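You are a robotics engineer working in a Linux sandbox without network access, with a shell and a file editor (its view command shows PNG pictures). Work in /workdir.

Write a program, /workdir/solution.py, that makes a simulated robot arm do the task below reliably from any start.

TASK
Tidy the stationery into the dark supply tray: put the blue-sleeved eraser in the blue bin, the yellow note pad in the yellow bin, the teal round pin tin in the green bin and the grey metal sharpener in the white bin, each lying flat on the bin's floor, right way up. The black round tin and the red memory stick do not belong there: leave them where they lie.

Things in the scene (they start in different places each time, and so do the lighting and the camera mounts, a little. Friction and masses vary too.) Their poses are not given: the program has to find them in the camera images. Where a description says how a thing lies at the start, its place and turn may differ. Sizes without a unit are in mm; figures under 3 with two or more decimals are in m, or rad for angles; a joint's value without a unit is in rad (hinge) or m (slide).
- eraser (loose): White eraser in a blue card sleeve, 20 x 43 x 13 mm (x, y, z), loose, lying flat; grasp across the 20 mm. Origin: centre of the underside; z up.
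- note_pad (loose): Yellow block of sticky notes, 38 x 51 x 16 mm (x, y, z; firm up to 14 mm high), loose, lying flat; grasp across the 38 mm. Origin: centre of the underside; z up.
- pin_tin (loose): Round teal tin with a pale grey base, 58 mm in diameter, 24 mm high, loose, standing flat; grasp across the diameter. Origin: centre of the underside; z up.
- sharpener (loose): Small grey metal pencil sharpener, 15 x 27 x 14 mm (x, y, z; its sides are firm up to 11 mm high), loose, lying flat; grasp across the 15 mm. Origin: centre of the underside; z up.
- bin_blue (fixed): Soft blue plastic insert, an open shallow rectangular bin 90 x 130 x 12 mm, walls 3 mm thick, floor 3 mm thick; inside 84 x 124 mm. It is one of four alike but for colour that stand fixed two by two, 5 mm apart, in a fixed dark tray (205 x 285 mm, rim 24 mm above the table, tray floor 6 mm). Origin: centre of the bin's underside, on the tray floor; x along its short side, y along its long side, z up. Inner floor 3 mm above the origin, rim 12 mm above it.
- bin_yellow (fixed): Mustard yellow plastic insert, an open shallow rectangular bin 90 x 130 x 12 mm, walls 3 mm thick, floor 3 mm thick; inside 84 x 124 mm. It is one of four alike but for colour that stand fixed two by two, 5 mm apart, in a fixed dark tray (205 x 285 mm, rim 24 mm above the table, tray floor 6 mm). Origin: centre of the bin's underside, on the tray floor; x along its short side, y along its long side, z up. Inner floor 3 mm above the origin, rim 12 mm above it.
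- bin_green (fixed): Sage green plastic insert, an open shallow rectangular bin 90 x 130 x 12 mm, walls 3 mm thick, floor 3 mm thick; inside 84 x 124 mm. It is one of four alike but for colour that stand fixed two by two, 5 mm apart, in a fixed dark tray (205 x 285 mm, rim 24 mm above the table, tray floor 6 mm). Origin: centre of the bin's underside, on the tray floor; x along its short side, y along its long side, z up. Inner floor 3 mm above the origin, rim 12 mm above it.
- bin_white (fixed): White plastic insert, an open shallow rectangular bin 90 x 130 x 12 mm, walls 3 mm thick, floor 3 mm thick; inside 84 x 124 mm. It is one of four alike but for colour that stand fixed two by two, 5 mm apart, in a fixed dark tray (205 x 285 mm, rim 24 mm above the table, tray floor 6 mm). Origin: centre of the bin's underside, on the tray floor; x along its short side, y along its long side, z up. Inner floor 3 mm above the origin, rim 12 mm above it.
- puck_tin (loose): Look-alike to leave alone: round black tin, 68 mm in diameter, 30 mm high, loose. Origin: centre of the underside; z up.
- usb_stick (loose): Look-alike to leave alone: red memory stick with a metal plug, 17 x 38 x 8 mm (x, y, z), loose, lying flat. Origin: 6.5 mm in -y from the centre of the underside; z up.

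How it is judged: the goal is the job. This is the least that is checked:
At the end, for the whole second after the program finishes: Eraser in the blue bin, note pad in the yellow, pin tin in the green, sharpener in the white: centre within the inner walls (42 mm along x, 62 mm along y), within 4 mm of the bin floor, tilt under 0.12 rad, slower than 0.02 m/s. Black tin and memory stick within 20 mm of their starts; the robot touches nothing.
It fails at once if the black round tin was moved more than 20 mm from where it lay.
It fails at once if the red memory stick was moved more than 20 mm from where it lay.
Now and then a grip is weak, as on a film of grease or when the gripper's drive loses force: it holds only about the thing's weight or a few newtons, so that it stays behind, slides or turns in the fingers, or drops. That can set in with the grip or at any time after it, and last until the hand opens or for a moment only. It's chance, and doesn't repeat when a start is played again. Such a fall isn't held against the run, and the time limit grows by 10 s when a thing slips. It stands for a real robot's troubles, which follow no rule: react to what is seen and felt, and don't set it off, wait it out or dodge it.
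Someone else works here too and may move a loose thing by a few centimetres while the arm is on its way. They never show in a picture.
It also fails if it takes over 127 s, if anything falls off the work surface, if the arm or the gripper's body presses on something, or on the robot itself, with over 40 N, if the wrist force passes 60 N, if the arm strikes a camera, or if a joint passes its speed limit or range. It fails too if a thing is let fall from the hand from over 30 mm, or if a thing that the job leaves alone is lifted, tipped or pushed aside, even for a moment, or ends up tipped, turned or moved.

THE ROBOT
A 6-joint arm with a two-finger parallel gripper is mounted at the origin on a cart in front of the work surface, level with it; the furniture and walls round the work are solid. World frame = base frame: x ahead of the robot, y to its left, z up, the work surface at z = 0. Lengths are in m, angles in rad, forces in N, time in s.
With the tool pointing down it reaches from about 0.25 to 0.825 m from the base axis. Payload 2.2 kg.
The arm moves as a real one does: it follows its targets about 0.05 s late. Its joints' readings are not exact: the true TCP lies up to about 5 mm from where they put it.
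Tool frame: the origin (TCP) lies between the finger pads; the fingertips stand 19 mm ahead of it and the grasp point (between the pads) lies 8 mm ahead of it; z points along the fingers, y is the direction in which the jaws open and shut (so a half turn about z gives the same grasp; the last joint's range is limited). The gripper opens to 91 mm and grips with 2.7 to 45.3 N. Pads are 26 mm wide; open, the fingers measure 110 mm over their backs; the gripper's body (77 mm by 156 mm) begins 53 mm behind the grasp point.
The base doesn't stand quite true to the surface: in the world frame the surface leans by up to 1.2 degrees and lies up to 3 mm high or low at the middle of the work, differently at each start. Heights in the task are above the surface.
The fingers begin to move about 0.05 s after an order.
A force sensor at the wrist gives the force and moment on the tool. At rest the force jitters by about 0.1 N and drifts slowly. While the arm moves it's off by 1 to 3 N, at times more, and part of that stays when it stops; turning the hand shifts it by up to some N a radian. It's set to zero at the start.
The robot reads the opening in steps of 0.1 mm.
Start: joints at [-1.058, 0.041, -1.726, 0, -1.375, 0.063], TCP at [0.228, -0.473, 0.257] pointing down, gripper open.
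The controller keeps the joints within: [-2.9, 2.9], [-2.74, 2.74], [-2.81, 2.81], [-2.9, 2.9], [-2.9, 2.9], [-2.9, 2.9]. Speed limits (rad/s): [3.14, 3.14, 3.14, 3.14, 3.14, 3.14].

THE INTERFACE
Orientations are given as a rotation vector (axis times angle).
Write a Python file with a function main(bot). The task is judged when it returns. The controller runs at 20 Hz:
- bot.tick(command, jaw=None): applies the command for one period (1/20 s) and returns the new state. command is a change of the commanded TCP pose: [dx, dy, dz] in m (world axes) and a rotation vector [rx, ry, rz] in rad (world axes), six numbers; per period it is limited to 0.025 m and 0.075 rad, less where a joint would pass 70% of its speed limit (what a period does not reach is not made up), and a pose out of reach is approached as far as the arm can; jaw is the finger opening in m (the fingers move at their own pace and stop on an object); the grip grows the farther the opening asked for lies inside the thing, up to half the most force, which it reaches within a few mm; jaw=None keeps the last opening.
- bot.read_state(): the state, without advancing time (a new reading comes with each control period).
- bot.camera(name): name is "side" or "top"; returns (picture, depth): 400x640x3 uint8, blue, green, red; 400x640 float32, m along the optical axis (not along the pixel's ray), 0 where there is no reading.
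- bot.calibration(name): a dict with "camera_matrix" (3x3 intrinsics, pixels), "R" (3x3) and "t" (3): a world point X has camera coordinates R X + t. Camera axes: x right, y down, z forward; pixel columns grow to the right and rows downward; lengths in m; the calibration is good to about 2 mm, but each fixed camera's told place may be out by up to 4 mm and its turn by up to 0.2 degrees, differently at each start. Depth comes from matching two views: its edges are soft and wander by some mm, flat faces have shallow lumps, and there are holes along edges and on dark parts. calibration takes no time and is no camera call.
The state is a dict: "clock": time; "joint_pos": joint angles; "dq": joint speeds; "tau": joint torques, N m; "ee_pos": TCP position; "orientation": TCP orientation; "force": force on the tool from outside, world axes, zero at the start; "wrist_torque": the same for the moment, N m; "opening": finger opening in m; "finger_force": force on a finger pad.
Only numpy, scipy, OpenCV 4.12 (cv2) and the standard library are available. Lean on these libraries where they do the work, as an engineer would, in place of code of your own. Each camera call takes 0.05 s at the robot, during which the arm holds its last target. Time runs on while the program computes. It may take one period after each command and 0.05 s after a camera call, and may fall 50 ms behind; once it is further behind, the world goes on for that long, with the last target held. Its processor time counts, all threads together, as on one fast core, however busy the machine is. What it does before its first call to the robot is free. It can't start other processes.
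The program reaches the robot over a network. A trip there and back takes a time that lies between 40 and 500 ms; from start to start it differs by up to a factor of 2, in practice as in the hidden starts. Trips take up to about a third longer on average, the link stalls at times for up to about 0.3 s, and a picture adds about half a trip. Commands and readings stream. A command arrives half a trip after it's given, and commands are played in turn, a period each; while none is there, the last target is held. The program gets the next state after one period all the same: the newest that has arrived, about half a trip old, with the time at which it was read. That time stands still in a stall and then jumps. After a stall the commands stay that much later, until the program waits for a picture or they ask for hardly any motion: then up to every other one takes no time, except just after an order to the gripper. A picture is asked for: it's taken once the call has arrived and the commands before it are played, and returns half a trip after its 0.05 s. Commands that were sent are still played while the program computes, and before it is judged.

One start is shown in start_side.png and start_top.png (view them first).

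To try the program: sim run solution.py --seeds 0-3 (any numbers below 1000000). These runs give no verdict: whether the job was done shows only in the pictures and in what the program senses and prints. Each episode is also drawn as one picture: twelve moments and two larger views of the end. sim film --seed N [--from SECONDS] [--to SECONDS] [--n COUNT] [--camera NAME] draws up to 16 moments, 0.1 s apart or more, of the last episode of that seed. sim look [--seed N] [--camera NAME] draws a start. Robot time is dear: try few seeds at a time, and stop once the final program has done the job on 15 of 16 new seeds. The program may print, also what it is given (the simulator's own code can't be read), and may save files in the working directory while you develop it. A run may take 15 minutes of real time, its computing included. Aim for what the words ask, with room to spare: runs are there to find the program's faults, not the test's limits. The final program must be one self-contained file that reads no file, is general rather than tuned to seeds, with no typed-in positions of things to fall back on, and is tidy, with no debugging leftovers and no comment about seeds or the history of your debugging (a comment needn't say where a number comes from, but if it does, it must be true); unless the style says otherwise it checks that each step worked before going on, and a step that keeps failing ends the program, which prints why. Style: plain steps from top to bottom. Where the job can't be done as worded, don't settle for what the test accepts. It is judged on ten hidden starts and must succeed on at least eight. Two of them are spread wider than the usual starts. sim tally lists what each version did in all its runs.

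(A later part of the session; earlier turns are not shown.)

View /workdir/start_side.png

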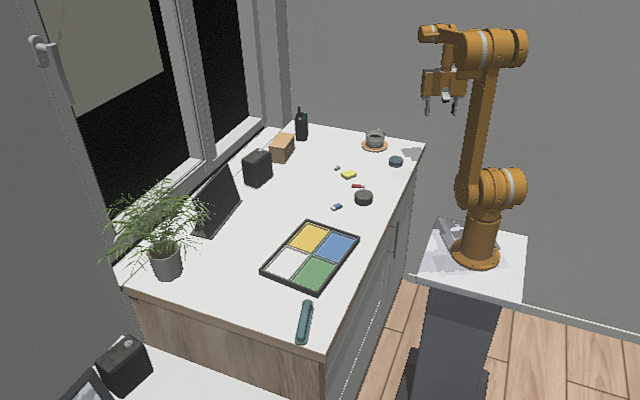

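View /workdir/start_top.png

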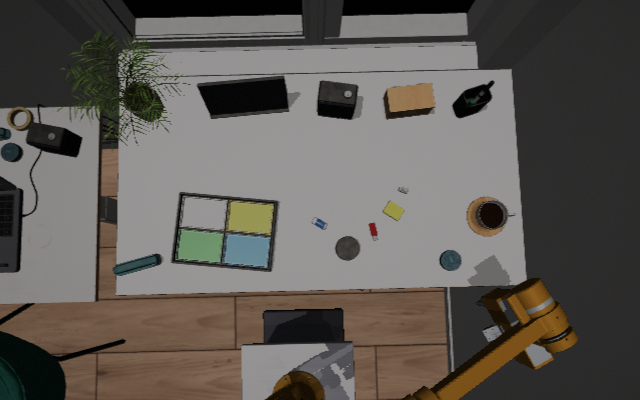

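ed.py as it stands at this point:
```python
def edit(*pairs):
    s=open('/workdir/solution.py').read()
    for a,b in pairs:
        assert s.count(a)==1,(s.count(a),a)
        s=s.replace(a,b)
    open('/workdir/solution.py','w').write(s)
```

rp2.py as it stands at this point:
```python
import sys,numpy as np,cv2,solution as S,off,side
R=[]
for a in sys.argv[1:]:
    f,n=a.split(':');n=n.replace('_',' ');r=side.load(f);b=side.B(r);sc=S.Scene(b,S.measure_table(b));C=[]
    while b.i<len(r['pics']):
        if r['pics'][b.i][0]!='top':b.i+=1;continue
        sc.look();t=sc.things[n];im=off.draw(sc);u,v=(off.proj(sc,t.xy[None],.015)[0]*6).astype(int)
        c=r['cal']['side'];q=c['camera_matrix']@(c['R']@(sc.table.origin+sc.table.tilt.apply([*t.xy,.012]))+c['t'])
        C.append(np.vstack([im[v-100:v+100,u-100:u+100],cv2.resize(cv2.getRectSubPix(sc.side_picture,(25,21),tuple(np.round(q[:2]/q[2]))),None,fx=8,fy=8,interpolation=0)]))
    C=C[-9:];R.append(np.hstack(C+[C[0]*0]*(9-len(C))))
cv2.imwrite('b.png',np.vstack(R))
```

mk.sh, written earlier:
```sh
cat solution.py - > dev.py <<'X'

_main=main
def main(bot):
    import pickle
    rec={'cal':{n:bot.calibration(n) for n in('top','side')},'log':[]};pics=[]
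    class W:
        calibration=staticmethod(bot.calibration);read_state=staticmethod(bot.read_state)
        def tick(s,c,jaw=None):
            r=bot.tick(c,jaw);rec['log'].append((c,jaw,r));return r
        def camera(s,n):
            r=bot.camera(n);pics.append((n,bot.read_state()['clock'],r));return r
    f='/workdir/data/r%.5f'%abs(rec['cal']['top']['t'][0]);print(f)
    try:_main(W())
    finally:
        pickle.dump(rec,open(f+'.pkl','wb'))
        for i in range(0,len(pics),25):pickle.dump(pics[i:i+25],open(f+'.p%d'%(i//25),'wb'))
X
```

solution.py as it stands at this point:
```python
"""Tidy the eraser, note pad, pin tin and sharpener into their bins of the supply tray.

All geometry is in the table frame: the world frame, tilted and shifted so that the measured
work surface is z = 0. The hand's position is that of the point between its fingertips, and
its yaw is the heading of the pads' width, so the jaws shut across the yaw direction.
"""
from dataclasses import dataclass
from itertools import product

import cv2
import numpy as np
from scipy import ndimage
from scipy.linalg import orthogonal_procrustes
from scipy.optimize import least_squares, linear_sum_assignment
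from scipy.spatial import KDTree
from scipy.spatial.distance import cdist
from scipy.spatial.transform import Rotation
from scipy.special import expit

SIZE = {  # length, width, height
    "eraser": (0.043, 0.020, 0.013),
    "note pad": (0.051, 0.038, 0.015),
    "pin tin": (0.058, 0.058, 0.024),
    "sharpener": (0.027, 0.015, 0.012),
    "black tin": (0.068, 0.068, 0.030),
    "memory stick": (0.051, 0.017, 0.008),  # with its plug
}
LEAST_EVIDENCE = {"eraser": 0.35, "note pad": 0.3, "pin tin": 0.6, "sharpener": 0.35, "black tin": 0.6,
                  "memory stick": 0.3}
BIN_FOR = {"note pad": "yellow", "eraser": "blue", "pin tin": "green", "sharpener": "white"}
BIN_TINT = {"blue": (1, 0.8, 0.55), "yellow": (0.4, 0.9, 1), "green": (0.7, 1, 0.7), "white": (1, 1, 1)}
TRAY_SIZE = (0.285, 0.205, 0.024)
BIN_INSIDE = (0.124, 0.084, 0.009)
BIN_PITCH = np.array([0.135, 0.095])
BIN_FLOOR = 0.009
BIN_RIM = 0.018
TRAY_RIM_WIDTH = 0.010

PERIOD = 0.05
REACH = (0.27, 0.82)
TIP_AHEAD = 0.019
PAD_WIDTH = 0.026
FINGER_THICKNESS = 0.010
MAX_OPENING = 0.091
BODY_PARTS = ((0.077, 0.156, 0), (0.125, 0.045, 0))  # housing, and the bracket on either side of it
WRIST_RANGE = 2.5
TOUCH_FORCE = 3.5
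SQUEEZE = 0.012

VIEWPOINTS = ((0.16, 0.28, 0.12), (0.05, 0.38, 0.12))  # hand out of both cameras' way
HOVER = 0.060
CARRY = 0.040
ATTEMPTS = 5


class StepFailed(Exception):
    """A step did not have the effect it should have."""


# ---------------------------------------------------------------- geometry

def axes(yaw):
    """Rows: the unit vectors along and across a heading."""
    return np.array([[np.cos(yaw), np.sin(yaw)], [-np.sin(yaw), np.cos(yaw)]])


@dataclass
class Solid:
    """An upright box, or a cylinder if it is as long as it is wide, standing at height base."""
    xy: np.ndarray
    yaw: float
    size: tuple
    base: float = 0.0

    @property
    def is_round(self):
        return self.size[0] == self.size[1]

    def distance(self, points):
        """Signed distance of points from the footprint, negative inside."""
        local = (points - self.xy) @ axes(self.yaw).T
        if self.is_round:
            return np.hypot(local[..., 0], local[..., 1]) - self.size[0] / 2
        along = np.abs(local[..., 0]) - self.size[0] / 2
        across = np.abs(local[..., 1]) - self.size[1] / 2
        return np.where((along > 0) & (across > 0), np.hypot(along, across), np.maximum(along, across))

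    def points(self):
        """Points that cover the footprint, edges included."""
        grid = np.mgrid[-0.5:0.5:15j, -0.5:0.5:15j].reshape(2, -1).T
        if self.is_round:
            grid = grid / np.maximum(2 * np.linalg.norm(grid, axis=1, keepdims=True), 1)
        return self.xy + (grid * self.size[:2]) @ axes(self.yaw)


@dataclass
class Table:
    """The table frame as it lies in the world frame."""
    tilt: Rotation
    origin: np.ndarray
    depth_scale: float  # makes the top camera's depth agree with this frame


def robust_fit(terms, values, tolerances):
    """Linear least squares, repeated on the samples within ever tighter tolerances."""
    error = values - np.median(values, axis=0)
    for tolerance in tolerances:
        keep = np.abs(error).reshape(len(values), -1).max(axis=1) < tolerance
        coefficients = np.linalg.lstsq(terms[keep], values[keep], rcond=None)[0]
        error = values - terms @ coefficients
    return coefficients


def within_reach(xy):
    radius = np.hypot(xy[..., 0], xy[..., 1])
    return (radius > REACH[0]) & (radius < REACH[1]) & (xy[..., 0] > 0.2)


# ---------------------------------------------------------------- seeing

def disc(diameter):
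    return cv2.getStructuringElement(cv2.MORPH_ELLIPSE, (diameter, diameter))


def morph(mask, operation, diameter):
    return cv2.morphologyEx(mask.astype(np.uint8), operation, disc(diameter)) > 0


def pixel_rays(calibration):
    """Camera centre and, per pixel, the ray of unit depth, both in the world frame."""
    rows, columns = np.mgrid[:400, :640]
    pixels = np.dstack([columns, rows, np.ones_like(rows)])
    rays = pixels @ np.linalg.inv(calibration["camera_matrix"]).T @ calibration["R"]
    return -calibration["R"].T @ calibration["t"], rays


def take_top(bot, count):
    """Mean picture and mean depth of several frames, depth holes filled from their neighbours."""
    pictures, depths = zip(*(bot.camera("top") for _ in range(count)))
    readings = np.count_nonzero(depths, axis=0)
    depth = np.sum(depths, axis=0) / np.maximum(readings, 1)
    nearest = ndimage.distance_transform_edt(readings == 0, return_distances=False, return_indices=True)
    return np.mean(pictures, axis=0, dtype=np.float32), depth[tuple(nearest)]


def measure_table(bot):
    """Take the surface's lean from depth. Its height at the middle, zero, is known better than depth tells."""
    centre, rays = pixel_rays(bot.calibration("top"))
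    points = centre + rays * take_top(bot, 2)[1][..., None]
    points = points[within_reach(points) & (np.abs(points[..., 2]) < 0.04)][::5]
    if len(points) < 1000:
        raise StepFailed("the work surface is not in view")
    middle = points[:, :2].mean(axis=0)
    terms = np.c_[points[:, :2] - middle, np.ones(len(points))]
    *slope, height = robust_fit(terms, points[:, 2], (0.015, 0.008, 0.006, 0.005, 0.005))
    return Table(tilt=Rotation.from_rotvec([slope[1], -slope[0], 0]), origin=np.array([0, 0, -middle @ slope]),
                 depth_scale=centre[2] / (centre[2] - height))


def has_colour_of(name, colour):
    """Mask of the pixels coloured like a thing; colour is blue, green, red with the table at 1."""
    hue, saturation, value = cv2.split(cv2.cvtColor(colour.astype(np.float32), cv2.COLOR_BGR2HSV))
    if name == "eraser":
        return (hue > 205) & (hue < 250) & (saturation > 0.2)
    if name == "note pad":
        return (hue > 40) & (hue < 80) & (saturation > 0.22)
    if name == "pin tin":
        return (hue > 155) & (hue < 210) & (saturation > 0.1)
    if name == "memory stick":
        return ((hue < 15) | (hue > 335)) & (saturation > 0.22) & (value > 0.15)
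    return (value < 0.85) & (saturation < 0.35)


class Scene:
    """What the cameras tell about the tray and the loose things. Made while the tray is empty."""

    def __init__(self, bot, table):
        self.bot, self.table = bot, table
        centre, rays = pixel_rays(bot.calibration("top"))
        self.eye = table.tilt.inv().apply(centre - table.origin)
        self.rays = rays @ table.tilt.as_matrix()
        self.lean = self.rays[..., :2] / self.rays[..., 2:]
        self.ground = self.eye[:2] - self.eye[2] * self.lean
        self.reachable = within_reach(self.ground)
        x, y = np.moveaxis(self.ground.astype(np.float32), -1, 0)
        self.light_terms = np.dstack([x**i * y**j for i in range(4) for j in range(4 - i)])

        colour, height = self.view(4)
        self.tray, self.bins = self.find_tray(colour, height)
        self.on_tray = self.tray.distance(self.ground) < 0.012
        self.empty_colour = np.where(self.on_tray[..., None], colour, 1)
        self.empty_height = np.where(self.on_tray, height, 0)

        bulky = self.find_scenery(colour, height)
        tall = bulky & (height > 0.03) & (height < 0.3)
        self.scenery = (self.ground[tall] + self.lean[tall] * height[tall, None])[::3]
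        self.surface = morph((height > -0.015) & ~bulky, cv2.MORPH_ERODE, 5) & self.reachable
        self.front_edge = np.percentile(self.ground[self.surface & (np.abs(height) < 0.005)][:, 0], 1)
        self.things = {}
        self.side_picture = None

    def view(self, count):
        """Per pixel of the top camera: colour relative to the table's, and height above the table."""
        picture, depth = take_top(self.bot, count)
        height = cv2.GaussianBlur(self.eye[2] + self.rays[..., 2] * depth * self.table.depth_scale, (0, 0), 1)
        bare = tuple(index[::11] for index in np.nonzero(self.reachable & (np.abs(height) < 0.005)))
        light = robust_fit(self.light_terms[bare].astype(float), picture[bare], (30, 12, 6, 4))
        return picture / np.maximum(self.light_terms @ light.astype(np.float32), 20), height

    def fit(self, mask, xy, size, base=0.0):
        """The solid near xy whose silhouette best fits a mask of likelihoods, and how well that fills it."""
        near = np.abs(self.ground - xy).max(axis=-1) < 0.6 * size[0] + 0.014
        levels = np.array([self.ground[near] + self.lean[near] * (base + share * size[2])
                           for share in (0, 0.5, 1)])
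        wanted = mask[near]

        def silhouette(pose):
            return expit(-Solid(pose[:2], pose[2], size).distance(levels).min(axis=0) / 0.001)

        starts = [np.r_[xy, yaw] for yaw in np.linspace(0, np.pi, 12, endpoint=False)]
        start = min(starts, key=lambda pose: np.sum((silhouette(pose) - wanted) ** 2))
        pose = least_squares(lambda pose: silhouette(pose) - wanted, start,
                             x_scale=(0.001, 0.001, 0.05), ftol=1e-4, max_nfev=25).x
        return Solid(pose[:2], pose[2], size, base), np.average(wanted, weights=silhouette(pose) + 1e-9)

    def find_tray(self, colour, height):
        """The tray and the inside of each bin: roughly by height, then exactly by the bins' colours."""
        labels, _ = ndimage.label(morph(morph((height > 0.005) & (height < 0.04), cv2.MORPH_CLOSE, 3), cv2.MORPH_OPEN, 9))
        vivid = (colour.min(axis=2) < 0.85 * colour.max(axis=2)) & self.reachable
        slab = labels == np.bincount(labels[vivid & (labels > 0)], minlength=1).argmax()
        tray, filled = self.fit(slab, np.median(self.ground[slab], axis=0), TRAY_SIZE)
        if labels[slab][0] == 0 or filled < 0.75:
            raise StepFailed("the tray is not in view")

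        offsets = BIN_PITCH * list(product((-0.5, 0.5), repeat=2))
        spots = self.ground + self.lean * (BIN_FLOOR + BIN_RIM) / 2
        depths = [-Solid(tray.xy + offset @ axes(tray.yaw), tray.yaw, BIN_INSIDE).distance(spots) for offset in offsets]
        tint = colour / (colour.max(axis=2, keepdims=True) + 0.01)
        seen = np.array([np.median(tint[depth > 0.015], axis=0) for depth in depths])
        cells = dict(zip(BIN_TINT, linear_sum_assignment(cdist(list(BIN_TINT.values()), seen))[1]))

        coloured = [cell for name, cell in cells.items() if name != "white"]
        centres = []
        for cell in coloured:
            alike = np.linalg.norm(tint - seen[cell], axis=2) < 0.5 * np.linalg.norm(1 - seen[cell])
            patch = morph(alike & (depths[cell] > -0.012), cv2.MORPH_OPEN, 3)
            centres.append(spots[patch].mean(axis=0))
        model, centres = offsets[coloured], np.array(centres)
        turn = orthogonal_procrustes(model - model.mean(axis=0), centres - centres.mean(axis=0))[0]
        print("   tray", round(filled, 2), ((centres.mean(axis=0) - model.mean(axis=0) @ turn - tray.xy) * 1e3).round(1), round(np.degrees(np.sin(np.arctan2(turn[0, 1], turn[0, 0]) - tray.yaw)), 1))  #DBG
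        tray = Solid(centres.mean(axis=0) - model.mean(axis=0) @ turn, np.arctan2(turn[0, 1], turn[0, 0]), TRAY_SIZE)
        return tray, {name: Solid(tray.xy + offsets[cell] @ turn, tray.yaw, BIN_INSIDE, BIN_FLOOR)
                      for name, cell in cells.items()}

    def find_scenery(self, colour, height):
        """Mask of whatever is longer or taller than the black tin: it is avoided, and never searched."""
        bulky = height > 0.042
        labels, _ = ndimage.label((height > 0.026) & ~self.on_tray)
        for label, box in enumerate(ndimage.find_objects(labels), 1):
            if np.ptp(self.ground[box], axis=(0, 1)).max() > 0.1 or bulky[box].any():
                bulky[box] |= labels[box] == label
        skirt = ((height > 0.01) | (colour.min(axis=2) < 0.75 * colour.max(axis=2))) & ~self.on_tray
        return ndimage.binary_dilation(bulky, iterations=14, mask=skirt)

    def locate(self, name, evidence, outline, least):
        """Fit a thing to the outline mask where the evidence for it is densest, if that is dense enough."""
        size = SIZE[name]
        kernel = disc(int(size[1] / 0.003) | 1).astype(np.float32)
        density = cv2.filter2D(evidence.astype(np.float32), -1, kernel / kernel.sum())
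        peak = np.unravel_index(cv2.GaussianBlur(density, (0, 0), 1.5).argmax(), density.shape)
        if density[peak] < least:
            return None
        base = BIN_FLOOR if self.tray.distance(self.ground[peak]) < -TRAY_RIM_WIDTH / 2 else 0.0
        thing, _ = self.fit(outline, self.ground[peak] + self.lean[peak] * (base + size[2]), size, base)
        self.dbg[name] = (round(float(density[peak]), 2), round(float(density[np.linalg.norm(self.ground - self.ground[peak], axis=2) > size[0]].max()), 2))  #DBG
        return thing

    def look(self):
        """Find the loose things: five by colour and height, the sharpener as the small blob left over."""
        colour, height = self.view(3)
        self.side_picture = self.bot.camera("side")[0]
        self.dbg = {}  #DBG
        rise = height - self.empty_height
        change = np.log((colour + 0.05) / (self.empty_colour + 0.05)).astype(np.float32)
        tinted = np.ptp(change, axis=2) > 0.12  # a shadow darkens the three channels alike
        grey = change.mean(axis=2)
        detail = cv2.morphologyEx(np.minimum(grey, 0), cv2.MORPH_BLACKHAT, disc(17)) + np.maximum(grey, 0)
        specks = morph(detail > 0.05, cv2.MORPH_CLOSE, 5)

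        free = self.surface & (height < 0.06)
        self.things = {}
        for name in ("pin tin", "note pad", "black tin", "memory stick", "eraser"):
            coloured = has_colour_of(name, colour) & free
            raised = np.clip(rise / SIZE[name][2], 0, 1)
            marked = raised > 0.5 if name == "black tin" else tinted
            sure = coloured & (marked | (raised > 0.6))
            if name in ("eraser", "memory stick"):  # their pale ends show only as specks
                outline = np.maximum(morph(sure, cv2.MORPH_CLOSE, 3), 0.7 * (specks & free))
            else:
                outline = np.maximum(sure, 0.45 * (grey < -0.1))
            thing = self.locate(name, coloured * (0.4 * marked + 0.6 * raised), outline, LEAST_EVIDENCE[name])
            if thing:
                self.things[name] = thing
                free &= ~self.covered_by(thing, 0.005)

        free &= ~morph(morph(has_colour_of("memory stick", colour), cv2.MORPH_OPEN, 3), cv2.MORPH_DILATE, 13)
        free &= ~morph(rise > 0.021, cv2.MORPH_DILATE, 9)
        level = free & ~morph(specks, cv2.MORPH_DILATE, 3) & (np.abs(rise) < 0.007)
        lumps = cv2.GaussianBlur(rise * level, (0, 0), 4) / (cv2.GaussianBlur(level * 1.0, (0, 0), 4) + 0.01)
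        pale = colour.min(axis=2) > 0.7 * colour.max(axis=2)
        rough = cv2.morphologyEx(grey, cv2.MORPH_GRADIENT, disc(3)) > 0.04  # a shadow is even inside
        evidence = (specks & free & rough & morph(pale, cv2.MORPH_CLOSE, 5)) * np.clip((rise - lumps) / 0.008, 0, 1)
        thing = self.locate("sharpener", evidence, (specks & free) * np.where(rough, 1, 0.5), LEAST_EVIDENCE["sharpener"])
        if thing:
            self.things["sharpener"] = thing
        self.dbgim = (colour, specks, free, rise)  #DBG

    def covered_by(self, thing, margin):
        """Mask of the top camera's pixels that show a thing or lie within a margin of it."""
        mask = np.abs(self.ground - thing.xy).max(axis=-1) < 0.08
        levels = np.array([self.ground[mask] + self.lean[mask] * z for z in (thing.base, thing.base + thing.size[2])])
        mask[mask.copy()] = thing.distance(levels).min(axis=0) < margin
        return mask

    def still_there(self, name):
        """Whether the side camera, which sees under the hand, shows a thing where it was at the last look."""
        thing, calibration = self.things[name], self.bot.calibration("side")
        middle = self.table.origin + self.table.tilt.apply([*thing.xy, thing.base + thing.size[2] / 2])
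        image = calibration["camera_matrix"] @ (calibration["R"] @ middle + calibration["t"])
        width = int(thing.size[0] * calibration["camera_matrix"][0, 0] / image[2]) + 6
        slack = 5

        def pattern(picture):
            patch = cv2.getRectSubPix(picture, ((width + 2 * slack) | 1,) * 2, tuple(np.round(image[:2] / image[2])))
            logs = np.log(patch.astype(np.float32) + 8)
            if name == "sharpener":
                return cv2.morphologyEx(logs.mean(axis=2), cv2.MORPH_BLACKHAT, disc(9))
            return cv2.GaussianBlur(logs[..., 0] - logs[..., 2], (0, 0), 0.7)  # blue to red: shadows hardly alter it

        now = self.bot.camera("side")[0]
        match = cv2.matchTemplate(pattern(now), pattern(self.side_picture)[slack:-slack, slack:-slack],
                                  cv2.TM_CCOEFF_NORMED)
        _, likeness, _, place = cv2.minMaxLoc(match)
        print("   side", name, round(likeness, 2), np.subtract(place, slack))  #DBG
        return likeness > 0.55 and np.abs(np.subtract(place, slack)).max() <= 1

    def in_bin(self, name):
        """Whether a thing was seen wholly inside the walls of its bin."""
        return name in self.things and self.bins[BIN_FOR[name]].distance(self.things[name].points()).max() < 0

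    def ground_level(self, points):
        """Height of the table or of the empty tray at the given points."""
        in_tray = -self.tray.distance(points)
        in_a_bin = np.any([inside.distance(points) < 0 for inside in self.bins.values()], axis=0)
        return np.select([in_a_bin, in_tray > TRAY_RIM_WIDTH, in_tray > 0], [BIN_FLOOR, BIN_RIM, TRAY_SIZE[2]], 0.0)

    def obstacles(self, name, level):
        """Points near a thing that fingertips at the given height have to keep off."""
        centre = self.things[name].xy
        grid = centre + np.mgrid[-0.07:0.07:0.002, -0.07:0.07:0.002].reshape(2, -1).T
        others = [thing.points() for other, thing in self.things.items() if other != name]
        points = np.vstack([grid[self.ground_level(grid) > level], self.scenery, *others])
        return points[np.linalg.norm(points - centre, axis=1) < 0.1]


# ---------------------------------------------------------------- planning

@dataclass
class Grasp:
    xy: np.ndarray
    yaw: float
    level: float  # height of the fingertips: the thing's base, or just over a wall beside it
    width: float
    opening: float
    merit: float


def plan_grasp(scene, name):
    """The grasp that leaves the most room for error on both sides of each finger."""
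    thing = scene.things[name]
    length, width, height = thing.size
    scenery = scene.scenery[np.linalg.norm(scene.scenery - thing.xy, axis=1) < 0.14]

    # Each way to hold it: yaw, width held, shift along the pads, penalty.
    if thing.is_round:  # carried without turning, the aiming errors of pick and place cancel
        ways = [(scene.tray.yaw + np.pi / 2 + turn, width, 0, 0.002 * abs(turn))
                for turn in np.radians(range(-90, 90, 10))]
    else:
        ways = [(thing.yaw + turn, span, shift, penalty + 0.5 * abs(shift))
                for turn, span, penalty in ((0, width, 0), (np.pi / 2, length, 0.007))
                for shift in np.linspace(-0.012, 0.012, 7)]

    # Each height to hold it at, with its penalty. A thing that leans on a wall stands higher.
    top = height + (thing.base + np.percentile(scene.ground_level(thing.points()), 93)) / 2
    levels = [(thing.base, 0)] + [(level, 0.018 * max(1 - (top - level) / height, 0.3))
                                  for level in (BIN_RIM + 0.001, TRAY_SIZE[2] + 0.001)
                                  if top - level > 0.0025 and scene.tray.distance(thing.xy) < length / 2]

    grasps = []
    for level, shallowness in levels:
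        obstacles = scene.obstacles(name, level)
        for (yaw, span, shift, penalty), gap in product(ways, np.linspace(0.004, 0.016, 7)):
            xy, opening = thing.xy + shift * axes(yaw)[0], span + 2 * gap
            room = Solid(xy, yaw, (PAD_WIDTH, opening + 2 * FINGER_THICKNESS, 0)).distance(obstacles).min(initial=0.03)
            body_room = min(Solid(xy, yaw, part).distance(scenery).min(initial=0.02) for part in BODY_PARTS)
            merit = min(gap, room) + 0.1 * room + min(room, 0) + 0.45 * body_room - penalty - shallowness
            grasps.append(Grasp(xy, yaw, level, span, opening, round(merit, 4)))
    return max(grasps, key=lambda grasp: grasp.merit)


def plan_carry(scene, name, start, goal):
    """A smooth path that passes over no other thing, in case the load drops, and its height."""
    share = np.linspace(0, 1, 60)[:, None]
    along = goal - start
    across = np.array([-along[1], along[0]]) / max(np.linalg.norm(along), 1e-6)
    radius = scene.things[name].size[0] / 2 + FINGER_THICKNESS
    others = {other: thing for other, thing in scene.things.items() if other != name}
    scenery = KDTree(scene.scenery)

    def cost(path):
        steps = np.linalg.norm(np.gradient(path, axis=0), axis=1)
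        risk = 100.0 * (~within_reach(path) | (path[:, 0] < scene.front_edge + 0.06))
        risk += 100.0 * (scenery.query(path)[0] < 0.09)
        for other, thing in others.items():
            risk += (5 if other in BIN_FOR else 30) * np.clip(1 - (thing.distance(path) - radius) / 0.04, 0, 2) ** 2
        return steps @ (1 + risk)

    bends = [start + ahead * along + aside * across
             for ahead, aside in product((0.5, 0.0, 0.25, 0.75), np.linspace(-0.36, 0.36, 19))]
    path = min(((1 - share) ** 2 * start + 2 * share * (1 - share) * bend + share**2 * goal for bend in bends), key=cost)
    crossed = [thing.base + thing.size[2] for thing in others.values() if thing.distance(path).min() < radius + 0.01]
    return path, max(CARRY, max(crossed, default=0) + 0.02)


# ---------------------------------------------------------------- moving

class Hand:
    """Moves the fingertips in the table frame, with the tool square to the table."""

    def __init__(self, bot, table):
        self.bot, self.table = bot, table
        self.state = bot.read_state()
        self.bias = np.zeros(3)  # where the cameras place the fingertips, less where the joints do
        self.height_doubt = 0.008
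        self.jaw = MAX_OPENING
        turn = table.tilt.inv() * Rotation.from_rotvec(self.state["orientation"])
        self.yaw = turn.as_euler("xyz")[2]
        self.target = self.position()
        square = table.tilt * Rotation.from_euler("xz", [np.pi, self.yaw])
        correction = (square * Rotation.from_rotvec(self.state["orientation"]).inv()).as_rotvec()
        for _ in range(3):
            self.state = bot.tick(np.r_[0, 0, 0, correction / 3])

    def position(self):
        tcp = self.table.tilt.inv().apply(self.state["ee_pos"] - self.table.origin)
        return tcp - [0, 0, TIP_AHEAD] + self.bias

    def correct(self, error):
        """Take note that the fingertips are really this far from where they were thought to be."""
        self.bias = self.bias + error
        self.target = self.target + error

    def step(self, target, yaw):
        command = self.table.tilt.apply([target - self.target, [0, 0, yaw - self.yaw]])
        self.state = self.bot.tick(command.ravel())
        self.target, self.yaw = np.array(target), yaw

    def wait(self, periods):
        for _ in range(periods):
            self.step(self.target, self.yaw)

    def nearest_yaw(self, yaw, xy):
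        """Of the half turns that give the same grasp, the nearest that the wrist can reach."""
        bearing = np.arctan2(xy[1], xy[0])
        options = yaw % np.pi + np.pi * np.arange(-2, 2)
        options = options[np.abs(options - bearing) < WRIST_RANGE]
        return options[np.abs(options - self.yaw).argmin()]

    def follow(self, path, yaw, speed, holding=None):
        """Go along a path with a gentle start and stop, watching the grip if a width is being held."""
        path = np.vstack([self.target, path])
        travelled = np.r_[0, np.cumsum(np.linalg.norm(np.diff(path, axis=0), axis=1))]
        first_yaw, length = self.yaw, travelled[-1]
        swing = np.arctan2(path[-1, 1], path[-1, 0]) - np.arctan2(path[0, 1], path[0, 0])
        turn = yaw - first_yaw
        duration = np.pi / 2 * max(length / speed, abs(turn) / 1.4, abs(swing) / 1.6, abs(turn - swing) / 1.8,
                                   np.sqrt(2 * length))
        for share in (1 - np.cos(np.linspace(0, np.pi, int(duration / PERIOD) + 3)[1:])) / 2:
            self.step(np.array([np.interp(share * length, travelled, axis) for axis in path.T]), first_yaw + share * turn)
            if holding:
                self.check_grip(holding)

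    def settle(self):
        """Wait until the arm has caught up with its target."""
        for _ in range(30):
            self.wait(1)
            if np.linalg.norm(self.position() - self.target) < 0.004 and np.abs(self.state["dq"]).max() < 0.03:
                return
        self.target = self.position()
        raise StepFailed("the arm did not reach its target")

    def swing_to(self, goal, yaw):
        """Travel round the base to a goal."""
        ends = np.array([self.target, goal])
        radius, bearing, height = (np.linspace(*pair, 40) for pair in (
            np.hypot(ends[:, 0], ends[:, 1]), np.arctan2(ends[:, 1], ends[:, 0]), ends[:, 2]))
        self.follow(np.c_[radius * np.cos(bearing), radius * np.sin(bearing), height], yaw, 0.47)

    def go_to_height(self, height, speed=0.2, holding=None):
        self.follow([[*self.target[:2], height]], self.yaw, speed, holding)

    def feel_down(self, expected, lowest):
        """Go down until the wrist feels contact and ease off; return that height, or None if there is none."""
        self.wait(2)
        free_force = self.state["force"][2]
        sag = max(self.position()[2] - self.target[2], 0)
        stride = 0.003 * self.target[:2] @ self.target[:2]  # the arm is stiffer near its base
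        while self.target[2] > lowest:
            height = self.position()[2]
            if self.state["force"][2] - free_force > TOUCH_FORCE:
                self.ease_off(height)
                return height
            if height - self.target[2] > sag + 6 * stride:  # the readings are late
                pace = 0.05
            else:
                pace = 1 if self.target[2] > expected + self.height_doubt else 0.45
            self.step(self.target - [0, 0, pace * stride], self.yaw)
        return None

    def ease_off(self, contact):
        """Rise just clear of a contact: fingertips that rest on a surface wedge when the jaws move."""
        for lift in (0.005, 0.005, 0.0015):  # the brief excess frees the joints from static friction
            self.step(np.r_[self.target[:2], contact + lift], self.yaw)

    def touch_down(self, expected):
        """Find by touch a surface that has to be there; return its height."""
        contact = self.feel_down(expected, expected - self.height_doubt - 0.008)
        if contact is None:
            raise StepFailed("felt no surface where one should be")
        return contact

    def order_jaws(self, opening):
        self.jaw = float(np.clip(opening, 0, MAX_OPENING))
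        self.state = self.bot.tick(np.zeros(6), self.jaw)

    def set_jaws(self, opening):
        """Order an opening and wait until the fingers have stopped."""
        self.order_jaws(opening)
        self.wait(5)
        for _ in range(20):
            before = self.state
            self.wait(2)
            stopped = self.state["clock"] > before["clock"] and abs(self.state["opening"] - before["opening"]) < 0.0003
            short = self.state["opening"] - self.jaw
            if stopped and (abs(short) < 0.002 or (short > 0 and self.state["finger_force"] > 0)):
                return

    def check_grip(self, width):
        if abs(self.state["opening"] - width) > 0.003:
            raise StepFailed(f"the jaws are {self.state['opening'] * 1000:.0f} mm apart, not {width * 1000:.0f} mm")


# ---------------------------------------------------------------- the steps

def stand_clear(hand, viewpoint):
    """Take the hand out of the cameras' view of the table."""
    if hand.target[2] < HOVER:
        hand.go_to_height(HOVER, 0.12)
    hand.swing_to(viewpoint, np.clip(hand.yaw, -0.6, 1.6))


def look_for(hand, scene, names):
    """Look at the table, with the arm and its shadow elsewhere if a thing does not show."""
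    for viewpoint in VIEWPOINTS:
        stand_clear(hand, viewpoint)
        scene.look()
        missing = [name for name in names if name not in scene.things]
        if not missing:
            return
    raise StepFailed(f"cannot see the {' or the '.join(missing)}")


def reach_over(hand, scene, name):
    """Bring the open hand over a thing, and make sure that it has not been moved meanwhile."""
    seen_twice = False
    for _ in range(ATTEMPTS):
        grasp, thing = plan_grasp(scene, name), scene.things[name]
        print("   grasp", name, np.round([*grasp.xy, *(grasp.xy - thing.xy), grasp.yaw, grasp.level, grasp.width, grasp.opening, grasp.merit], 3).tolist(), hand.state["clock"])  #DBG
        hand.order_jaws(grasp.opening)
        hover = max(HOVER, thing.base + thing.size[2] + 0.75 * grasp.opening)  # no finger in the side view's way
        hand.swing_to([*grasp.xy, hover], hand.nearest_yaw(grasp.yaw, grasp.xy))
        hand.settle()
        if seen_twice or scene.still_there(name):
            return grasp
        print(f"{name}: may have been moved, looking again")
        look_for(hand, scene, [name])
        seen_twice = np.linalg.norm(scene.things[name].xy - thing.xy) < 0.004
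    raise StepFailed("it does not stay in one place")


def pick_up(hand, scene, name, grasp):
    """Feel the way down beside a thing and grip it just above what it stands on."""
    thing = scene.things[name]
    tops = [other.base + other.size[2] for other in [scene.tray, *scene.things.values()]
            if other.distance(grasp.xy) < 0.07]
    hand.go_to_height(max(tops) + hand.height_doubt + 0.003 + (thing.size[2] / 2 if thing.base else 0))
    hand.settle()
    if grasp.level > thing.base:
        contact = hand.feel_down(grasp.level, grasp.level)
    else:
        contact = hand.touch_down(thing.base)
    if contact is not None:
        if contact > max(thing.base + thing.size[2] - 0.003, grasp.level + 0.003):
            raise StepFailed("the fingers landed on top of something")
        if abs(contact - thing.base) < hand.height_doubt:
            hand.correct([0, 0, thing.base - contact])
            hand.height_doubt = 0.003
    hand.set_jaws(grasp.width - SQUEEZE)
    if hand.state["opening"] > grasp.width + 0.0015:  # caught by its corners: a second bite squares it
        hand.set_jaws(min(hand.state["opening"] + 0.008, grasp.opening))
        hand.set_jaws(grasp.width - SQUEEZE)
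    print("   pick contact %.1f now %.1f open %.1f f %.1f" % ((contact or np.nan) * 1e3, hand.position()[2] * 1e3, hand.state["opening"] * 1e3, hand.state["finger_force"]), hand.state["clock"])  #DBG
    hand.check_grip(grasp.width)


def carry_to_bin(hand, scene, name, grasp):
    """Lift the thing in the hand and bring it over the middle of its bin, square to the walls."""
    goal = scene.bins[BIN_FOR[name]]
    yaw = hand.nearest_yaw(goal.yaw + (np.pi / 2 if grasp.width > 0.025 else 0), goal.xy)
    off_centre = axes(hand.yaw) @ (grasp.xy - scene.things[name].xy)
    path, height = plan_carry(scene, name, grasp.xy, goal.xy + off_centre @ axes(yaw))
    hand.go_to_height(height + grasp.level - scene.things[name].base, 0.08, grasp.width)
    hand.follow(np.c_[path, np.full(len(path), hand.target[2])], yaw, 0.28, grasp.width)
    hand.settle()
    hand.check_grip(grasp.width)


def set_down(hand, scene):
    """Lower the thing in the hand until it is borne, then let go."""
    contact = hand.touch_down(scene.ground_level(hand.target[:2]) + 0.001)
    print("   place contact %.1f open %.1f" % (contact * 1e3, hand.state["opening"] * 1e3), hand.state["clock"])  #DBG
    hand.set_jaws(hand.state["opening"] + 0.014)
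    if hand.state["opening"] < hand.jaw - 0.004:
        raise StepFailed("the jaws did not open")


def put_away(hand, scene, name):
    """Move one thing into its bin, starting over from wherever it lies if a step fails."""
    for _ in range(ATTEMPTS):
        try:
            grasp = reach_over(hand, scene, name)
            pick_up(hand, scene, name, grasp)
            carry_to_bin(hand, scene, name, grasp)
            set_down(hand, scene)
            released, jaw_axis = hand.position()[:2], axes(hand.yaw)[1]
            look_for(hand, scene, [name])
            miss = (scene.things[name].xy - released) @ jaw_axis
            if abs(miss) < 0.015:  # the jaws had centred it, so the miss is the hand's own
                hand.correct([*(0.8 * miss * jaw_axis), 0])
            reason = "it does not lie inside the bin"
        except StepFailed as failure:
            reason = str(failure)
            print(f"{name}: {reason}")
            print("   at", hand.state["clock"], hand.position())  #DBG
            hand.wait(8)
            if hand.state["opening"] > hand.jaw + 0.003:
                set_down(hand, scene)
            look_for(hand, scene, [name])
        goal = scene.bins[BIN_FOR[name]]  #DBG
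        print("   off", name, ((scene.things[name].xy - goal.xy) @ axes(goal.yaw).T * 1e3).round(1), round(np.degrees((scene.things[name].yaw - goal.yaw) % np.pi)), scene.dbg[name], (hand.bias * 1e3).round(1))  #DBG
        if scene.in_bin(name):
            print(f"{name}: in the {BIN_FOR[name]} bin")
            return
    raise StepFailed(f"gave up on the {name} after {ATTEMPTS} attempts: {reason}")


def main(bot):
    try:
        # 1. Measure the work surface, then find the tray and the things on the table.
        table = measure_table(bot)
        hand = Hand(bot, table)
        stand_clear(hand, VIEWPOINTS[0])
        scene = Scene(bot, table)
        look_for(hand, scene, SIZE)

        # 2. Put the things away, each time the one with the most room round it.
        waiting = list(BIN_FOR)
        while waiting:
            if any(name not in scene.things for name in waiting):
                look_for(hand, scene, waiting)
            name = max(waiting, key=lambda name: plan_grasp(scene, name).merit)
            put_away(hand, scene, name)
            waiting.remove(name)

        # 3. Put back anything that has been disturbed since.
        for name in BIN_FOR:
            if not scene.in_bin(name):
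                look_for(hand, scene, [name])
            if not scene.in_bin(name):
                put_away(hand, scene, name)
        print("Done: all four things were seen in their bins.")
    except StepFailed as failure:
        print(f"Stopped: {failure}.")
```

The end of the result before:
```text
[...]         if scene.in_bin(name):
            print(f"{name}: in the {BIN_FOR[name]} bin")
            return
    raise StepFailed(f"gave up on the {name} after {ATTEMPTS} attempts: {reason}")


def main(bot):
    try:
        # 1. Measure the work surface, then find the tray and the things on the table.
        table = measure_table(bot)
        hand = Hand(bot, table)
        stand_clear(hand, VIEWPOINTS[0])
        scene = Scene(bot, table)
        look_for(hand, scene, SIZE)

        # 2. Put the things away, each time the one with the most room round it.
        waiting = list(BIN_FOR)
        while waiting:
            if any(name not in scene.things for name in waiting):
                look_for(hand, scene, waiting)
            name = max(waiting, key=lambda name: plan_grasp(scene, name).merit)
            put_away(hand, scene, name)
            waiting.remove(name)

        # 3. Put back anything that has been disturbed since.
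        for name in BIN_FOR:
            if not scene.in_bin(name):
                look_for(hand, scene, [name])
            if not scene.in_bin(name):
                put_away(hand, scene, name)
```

```bash
cd /workdir; python3 - <<'E'
from ed import edit
s=open('solution.py').read()
def between(a,b): 
    i=s.index(a);return s[i:s.index(b,i)]
edit(
(between("    def locate(","        size = SIZE"),'''    def locate(self, name, evidence, outline):
        """Note a thing's pose, fitted to the outline where the evidence is densest, if that is dense enough."""
'''),
("        if density[peak] < least:\n            return None\n","        if density[peak] < LEAST_EVIDENCE[name]:\n            return\n"),
("        thing, _ = self.fit(outline","        self.things[name], _ = self.fit(outline"),
(between("        return thing\n\n    def look","        self.dbgim"),'''
    def look(self):
        """Find the loose things. The two that are left alone keep their last known place if they do not show."""
        colour, height = self.view(3)
        self.side_picture = self.bot.camera("side")[0]
        self.things = {name: thing for name, thing in self.things.items() if name not in BIN_FOR}
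        self.dbg = {}  #DBG

        # How each pixel differs from the bare table and the empty tray.
        rise = height - self.empty_height
        change = np.log((colour + 0.05) / (self.empty_colour + 0.05)).astype(np.float32)
        tinted = np.ptp(change, axis=2) > 0.12  # a shadow darkens the three channels alike
        grey = change.mean(axis=2)
        detail = cv2.morphologyEx(np.minimum(grey, 0), cv2.MORPH_BLACKHAT, disc(17)) + np.maximum(grey, 0)
        specks = morph(detail > 0.05, cv2.MORPH_CLOSE, 5)

        # Five things are told by their colour and height.
        marks = {"pin tin": tinted, "note pad": tinted, "black tin": rise > 0.015, "memory stick": tinted,
                 "eraser": change[..., 0] - change[..., 2] > 0.12}
        free = self.surface & (height < 0.06)
        for name, marked in marks.items():
            coloured = has_colour_of(name, colour) & free
            raised = np.clip(rise / SIZE[name][2], 0, 1)
            if name in ("eraser", "memory stick"):  # on the table their pale ends show only as specks
                sure = morph((coloured & marked) | (free & (grey > 0.15)), cv2.MORPH_CLOSE, 3)
                outline = np.maximum(sure, 0.7 * (specks & free))
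            else:
                outline = np.maximum(coloured & (marked | (raised > 0.6)), 0.45 * (grey < -0.1))
            self.locate(name, coloured * (0.4 * marked + 0.6 * raised), outline)
            if name in self.things:
                free &= ~self.covered_by(self.things[name], 0.005)

        # The sharpener is the low, pale, mottled bump that is left over.
        free &= ~morph(morph(has_colour_of("memory stick", colour), cv2.MORPH_OPEN, 3), cv2.MORPH_DILATE, 13)
        free &= ~morph(rise > 0.021, cv2.MORPH_DILATE, 9)
        level = free & ~morph(specks, cv2.MORPH_DILATE, 3) & (np.abs(rise) < 0.007)
        lumps = cv2.GaussianBlur(rise * level, (0, 0), 4) / (cv2.GaussianBlur(level * 1.0, (0, 0), 4) + 0.01)
        pale = morph(colour.min(axis=2) > 0.7 * colour.max(axis=2), cv2.MORPH_CLOSE, 5)
        mottled = cv2.morphologyEx(grey, cv2.MORPH_GRADIENT, disc(3)) > 0.04  # a shadow is even inside
        evidence = (specks & free & pale & mottled) * np.clip((rise - lumps) / 0.008, 0, 1)
        self.locate("sharpener", evidence, (specks & free) * np.where(mottled, 1, 0.5))
'''),
('"sharpener": 0.35','"sharpener": 0.42'),
(between("    def in_bin","    def ground_level"),'''    def in_bin(self, name):
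        """Whether a thing was seen inside its bin and clear of the walls, so that it cannot lean on one."""
        return name in self.things and self.bins[BIN_FOR[name]].distance(self.things[name].points()).max() < -0.002

'''),
("        labels, _ = ndimage.label(morph(morph((height > 0.005) & (height < 0.04), cv2.MORPH_CLOSE, 3), cv2.MORPH_OPEN, 9))\n",
 "        raised = morph((height > 0.005) & (height < 0.04), cv2.MORPH_CLOSE, 3)\n        labels, _ = ndimage.label(morph(raised, cv2.MORPH_OPEN, 9))\n"),
("    width: float\n    opening","    opening"),
("Grasp(xy, yaw, level, span, opening","Grasp(xy, yaw, level, opening"),
("grasp.level, grasp.width, grasp.opening","grasp.level, grasp.opening"),
("            self.step(np.array([np.interp(share * length, travelled, axis) for axis in path.T]), first_yaw + share * turn)\n",
 "            point = np.array([np.interp(share * length, travelled, axis) for axis in path.T])\n            self.step(point, first_yaw + share * turn)\n"),
(between("    def check_grip","\n\n# -----"),'''    def check_grip(self, width):
        if self.state["opening"] < width - 0.003:
            raise StepFailed("it slipped out of the grip")
'''),
(between("    hand.set_jaws(grasp.width - SQUEEZE)\n    if","def set_down"),'''
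    length, width = thing.size[:2]
    hand.set_jaws(width - SQUEEZE)
    if hand.state["opening"] > width + 0.0015:  # if it is caught by its corners, a second bite squares it
        hand.set_jaws(min(hand.state["opening"] + 0.008, grasp.opening))
        hand.set_jaws(width - SQUEEZE)
    print("   pick contact %.1f now %.1f open %.1f f %.1f" % ((contact or np.nan) * 1e3, hand.position()[2] * 1e3, hand.state["opening"] * 1e3, hand.state["finger_force"]), hand.state["clock"])  #DBG
    if not width - 0.003 < hand.state["opening"] < length + 0.005:
        raise StepFailed(f"the jaws stopped {hand.state['opening'] * 1000:.0f} mm apart, which is not its size")


def carry_to_bin(hand, scene, name, grasp):
    """Lift the thing in the hand and bring it over the middle of its bin, square to the walls."""
    thing, goal = scene.things[name], scene.bins[BIN_FOR[name]]
    jaws_lengthwise = hand.state["opening"] > 0.025  # a wide grip needs the bin's length to open in
    yaw = hand.nearest_yaw(goal.yaw + (np.pi / 2 if jaws_lengthwise else 0), goal.xy)
    off_centre = axes(hand.yaw) @ (grasp.xy - thing.xy)
    path, height = plan_carry(scene, name, grasp.xy, goal.xy + off_centre @ axes(yaw))
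    hand.go_to_height(height + grasp.level - thing.base, 0.08, holding=thing.size[1])
    hand.follow(np.c_[path, np.full(len(path), hand.target[2])], yaw, 0.28, holding=thing.size[1])
    hand.settle()
    hand.check_grip(thing.size[1])


'''),
(between("            released, jaw_axis =","            reason = \"it does not lie"),"            look_at_result(hand, scene, name)\n"),
("def put_away(",'''def look_at_result(hand, scene, name):
    """See where a thing was put. The jaws had centred it, so a miss across them is the hand's own error."""
    released, jaw_axis = hand.position()[:2], axes(hand.yaw)[1]
    look_for(hand, scene, [name])
    miss = (scene.things[name].xy - released) @ jaw_axis
    if abs(miss) < 0.015:
        hand.correct([*(0.65 * miss * jaw_axis), 0])


def put_away('''),
('''            if hand.state["opening"] > hand.jaw + 0.003:
''','''            if hand.state["opening"] > hand.jaw + 0.003:  # something is still between the fingers
'''),
(between("        # 3. Put back","    except StepFailed as failure:\n        print(f\"Stopped"),'''        # 3. Put back anything that has been disturbed since.
        for name in BIN_FOR:
            if name not in scene.things:
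                look_for(hand, scene, [name])
            if not scene.in_bin(name):
                put_away(hand, scene, name)

        # 4. Confirm the result from the last look.
        astray = [name for name in BIN_FOR if not scene.in_bin(name)]
        if astray:
            raise StepFailed(f"not in place at the end: {', '.join(astray)}")
        print("Done: all four things were seen in their bins.")
'''),
('"""A smooth path that passes over no other thing, in case the load drops, and its height."""','"""A smooth path that keeps away from the other things, in case the load drops, and its height."""'),
)
E
sed -i 's/g.width,//' off.py
python3 rp2.py 0.06210:eraser 0.07123:eraser 0.02315:eraser 0.04577:eraser >/dev/null; cp b.png c.png; sh mk.sh; sim run dev.py --seeds 23,11
```

View /workdir/c.png

```text
seed 23: ran (81.28 s, 2.25 s of it while the program computed)
  peaks (forces smoothed over 0.04 s; joint_speed as a share of its limit): {'wrist_N': 11.64, 'joint_speed': 0.58}; upsets: ['eraser was moved 27 mm at 1.7 s']
  printed:
    /workdir/data/r0.07123
       tray 1.0 [-0.2  2.5] 0.0
       grasp note pad [0.671, -0.254, 0.0, 0.0, 2.974, 0.0, 0.07, 0.028] 4.7833
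       side note pad 1.0 [0 0]
       pick contact 2.7 now 1.4 open 38.1 f 22.4 12.1333
       place contact 10.2 open 38.1 17.3333
       off note pad [0.5 1.6] 86 (0.85, 0.03) [ 0.1  0.2 -2.7]
    note pad: in the yellow bin
       grasp eraser [0.575, -0.181, 0.0, 0.0, -0.057, 0.0, 0.052, 0.028] 20.5333
       side eraser 1.0 [0 0]
       pick contact 0.5 now 1.9 open 18.7 f 22.6 27.15
       place contact 10.9 open 18.7 32.05
       off eraser [0.9 0.2] 0 (0.65, 0.09) [-0.1  0.3 -3.2]
    eraser: in the blue bin
       grasp pin tin [0.372, -0.315, 0.0, 0.0, 2.941, 0.0, 0.09, 0.028] 34.85
       side pin tin 1.0 [0 0]
       pick contact 1.0 now 2.1 open 57.4 f 22.6 42.9583
       place contact 9.8 open 57.4 49.3167
       off pin tin [-0.1 -0.1] 84 (0.91, 0.01) [-0.1  0.3 -4.2]
    pin tin: in the green bin
       grasp sharpener [0.454, -0.231, 0.0, 0.0, 1.023, 0.0, 0.039, 0.022] 52.0583
       side sharpener 0.99 [0 0]
       pick contact -0.3 now 2.0 open 25.7 f 22.6 60.0417
    sharpener: it slipped out of the grip
       at 60.5917 [ 0.4518593  -0.23074079  0.01807651]
       off sharpener [-339.6  126.3] 83 (0.92, 0.13) [-0.1  0.3 -3.9]
       grasp sharpener [0.453, -0.228, 0.0, 0.0, 2.818, 0.0, 0.047, 0.027] 63.7917
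       side sharpener 0.95 [0 0]
       pick contact -0.1 now 2.1 open 14.7 f 22.6 70.75
       place contact 9.9 open 14.7 75.7
       off sharpener [-1.1  0.8] 179 (0.94, 0.15) [-0.7  0.4 -3.8]
    sharpener: in the white bin
    Done: all four things were seen in their bins.
seed 11: ran (73.83 s, 1.97 s of it while the program computed)
  peaks (forces smoothed over 0.04 s; joint_speed as a share of its limit): {'wrist_N': 10.97, 'joint_speed': 0.4}
  printed:
    /workdir/data/r0.03935
       tray 1.0 [1.  1.9] 0.2
       grasp eraser [0.39, -0.342, 0.0, 0.0, 2.689, 0.0, 0.052, 0.028] 4.5667
       side eraser 1.0 [0 0]
       pick contact -2.4 now 2.1 open 18.7 f 22.6 13.5833
       place contact 17.6 open 18.5 19.975
       off eraser [-10.    9.6] 180 (0.68, 0.09) [-6.   1.4  2.4]
    eraser: in the blue bin
       grasp pin tin [0.514, -0.179, 0.0, 0.0, 2.904, 0.0, 0.09, 0.028] 22.525
       side pin tin 1.0 [0 0]
       pick contact 0.2 now 2.0 open 56.6 f 22.7 29.7583
       place contact 11.1 open 56.6 34.3083
       off pin tin [-1.9  1.4] 109 (0.96, 0.0) [-6.2  0.6  2.2]
    pin tin: in the green bin
       grasp sharpener [0.562, -0.421, 0.0, 0.0, 2.407, 0.0, 0.047, 0.028] 37.2083
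       side sharpener 0.74 [0 0]
       pick contact -0.0 now 1.4 open 14.7 f 22.7 44.1083
       place contact 8.9 open 14.7 51.7583
       off sharpener [-5.5  5. ] 2 (0.95, 0.19) [-9.4  1.3  2.2]
    sharpener: in the white bin
       grasp note pad [0.485, -0.361, 0.0, 0.0, 3.006, 0.0, 0.07, 0.027] 54.4083
       side note pad 1.0 [0 0]
       pick contact -0.1 now 1.9 open 37.9 f 22.6 61.9583
       place contact 11.1 open 37.9 68.5167
       off note pad [-0.5  4.7] 84 (0.79, 0.06) [-9.4  1.2  2.3]
    note pad: in the yellow bin
    Done: all four things were seen in their bins.
seed 11 drawn, picture: /workdir/pics/film_66_11.png
seed 23 drawn, picture: /workdir/pics/film_66_23.png
2 run
```

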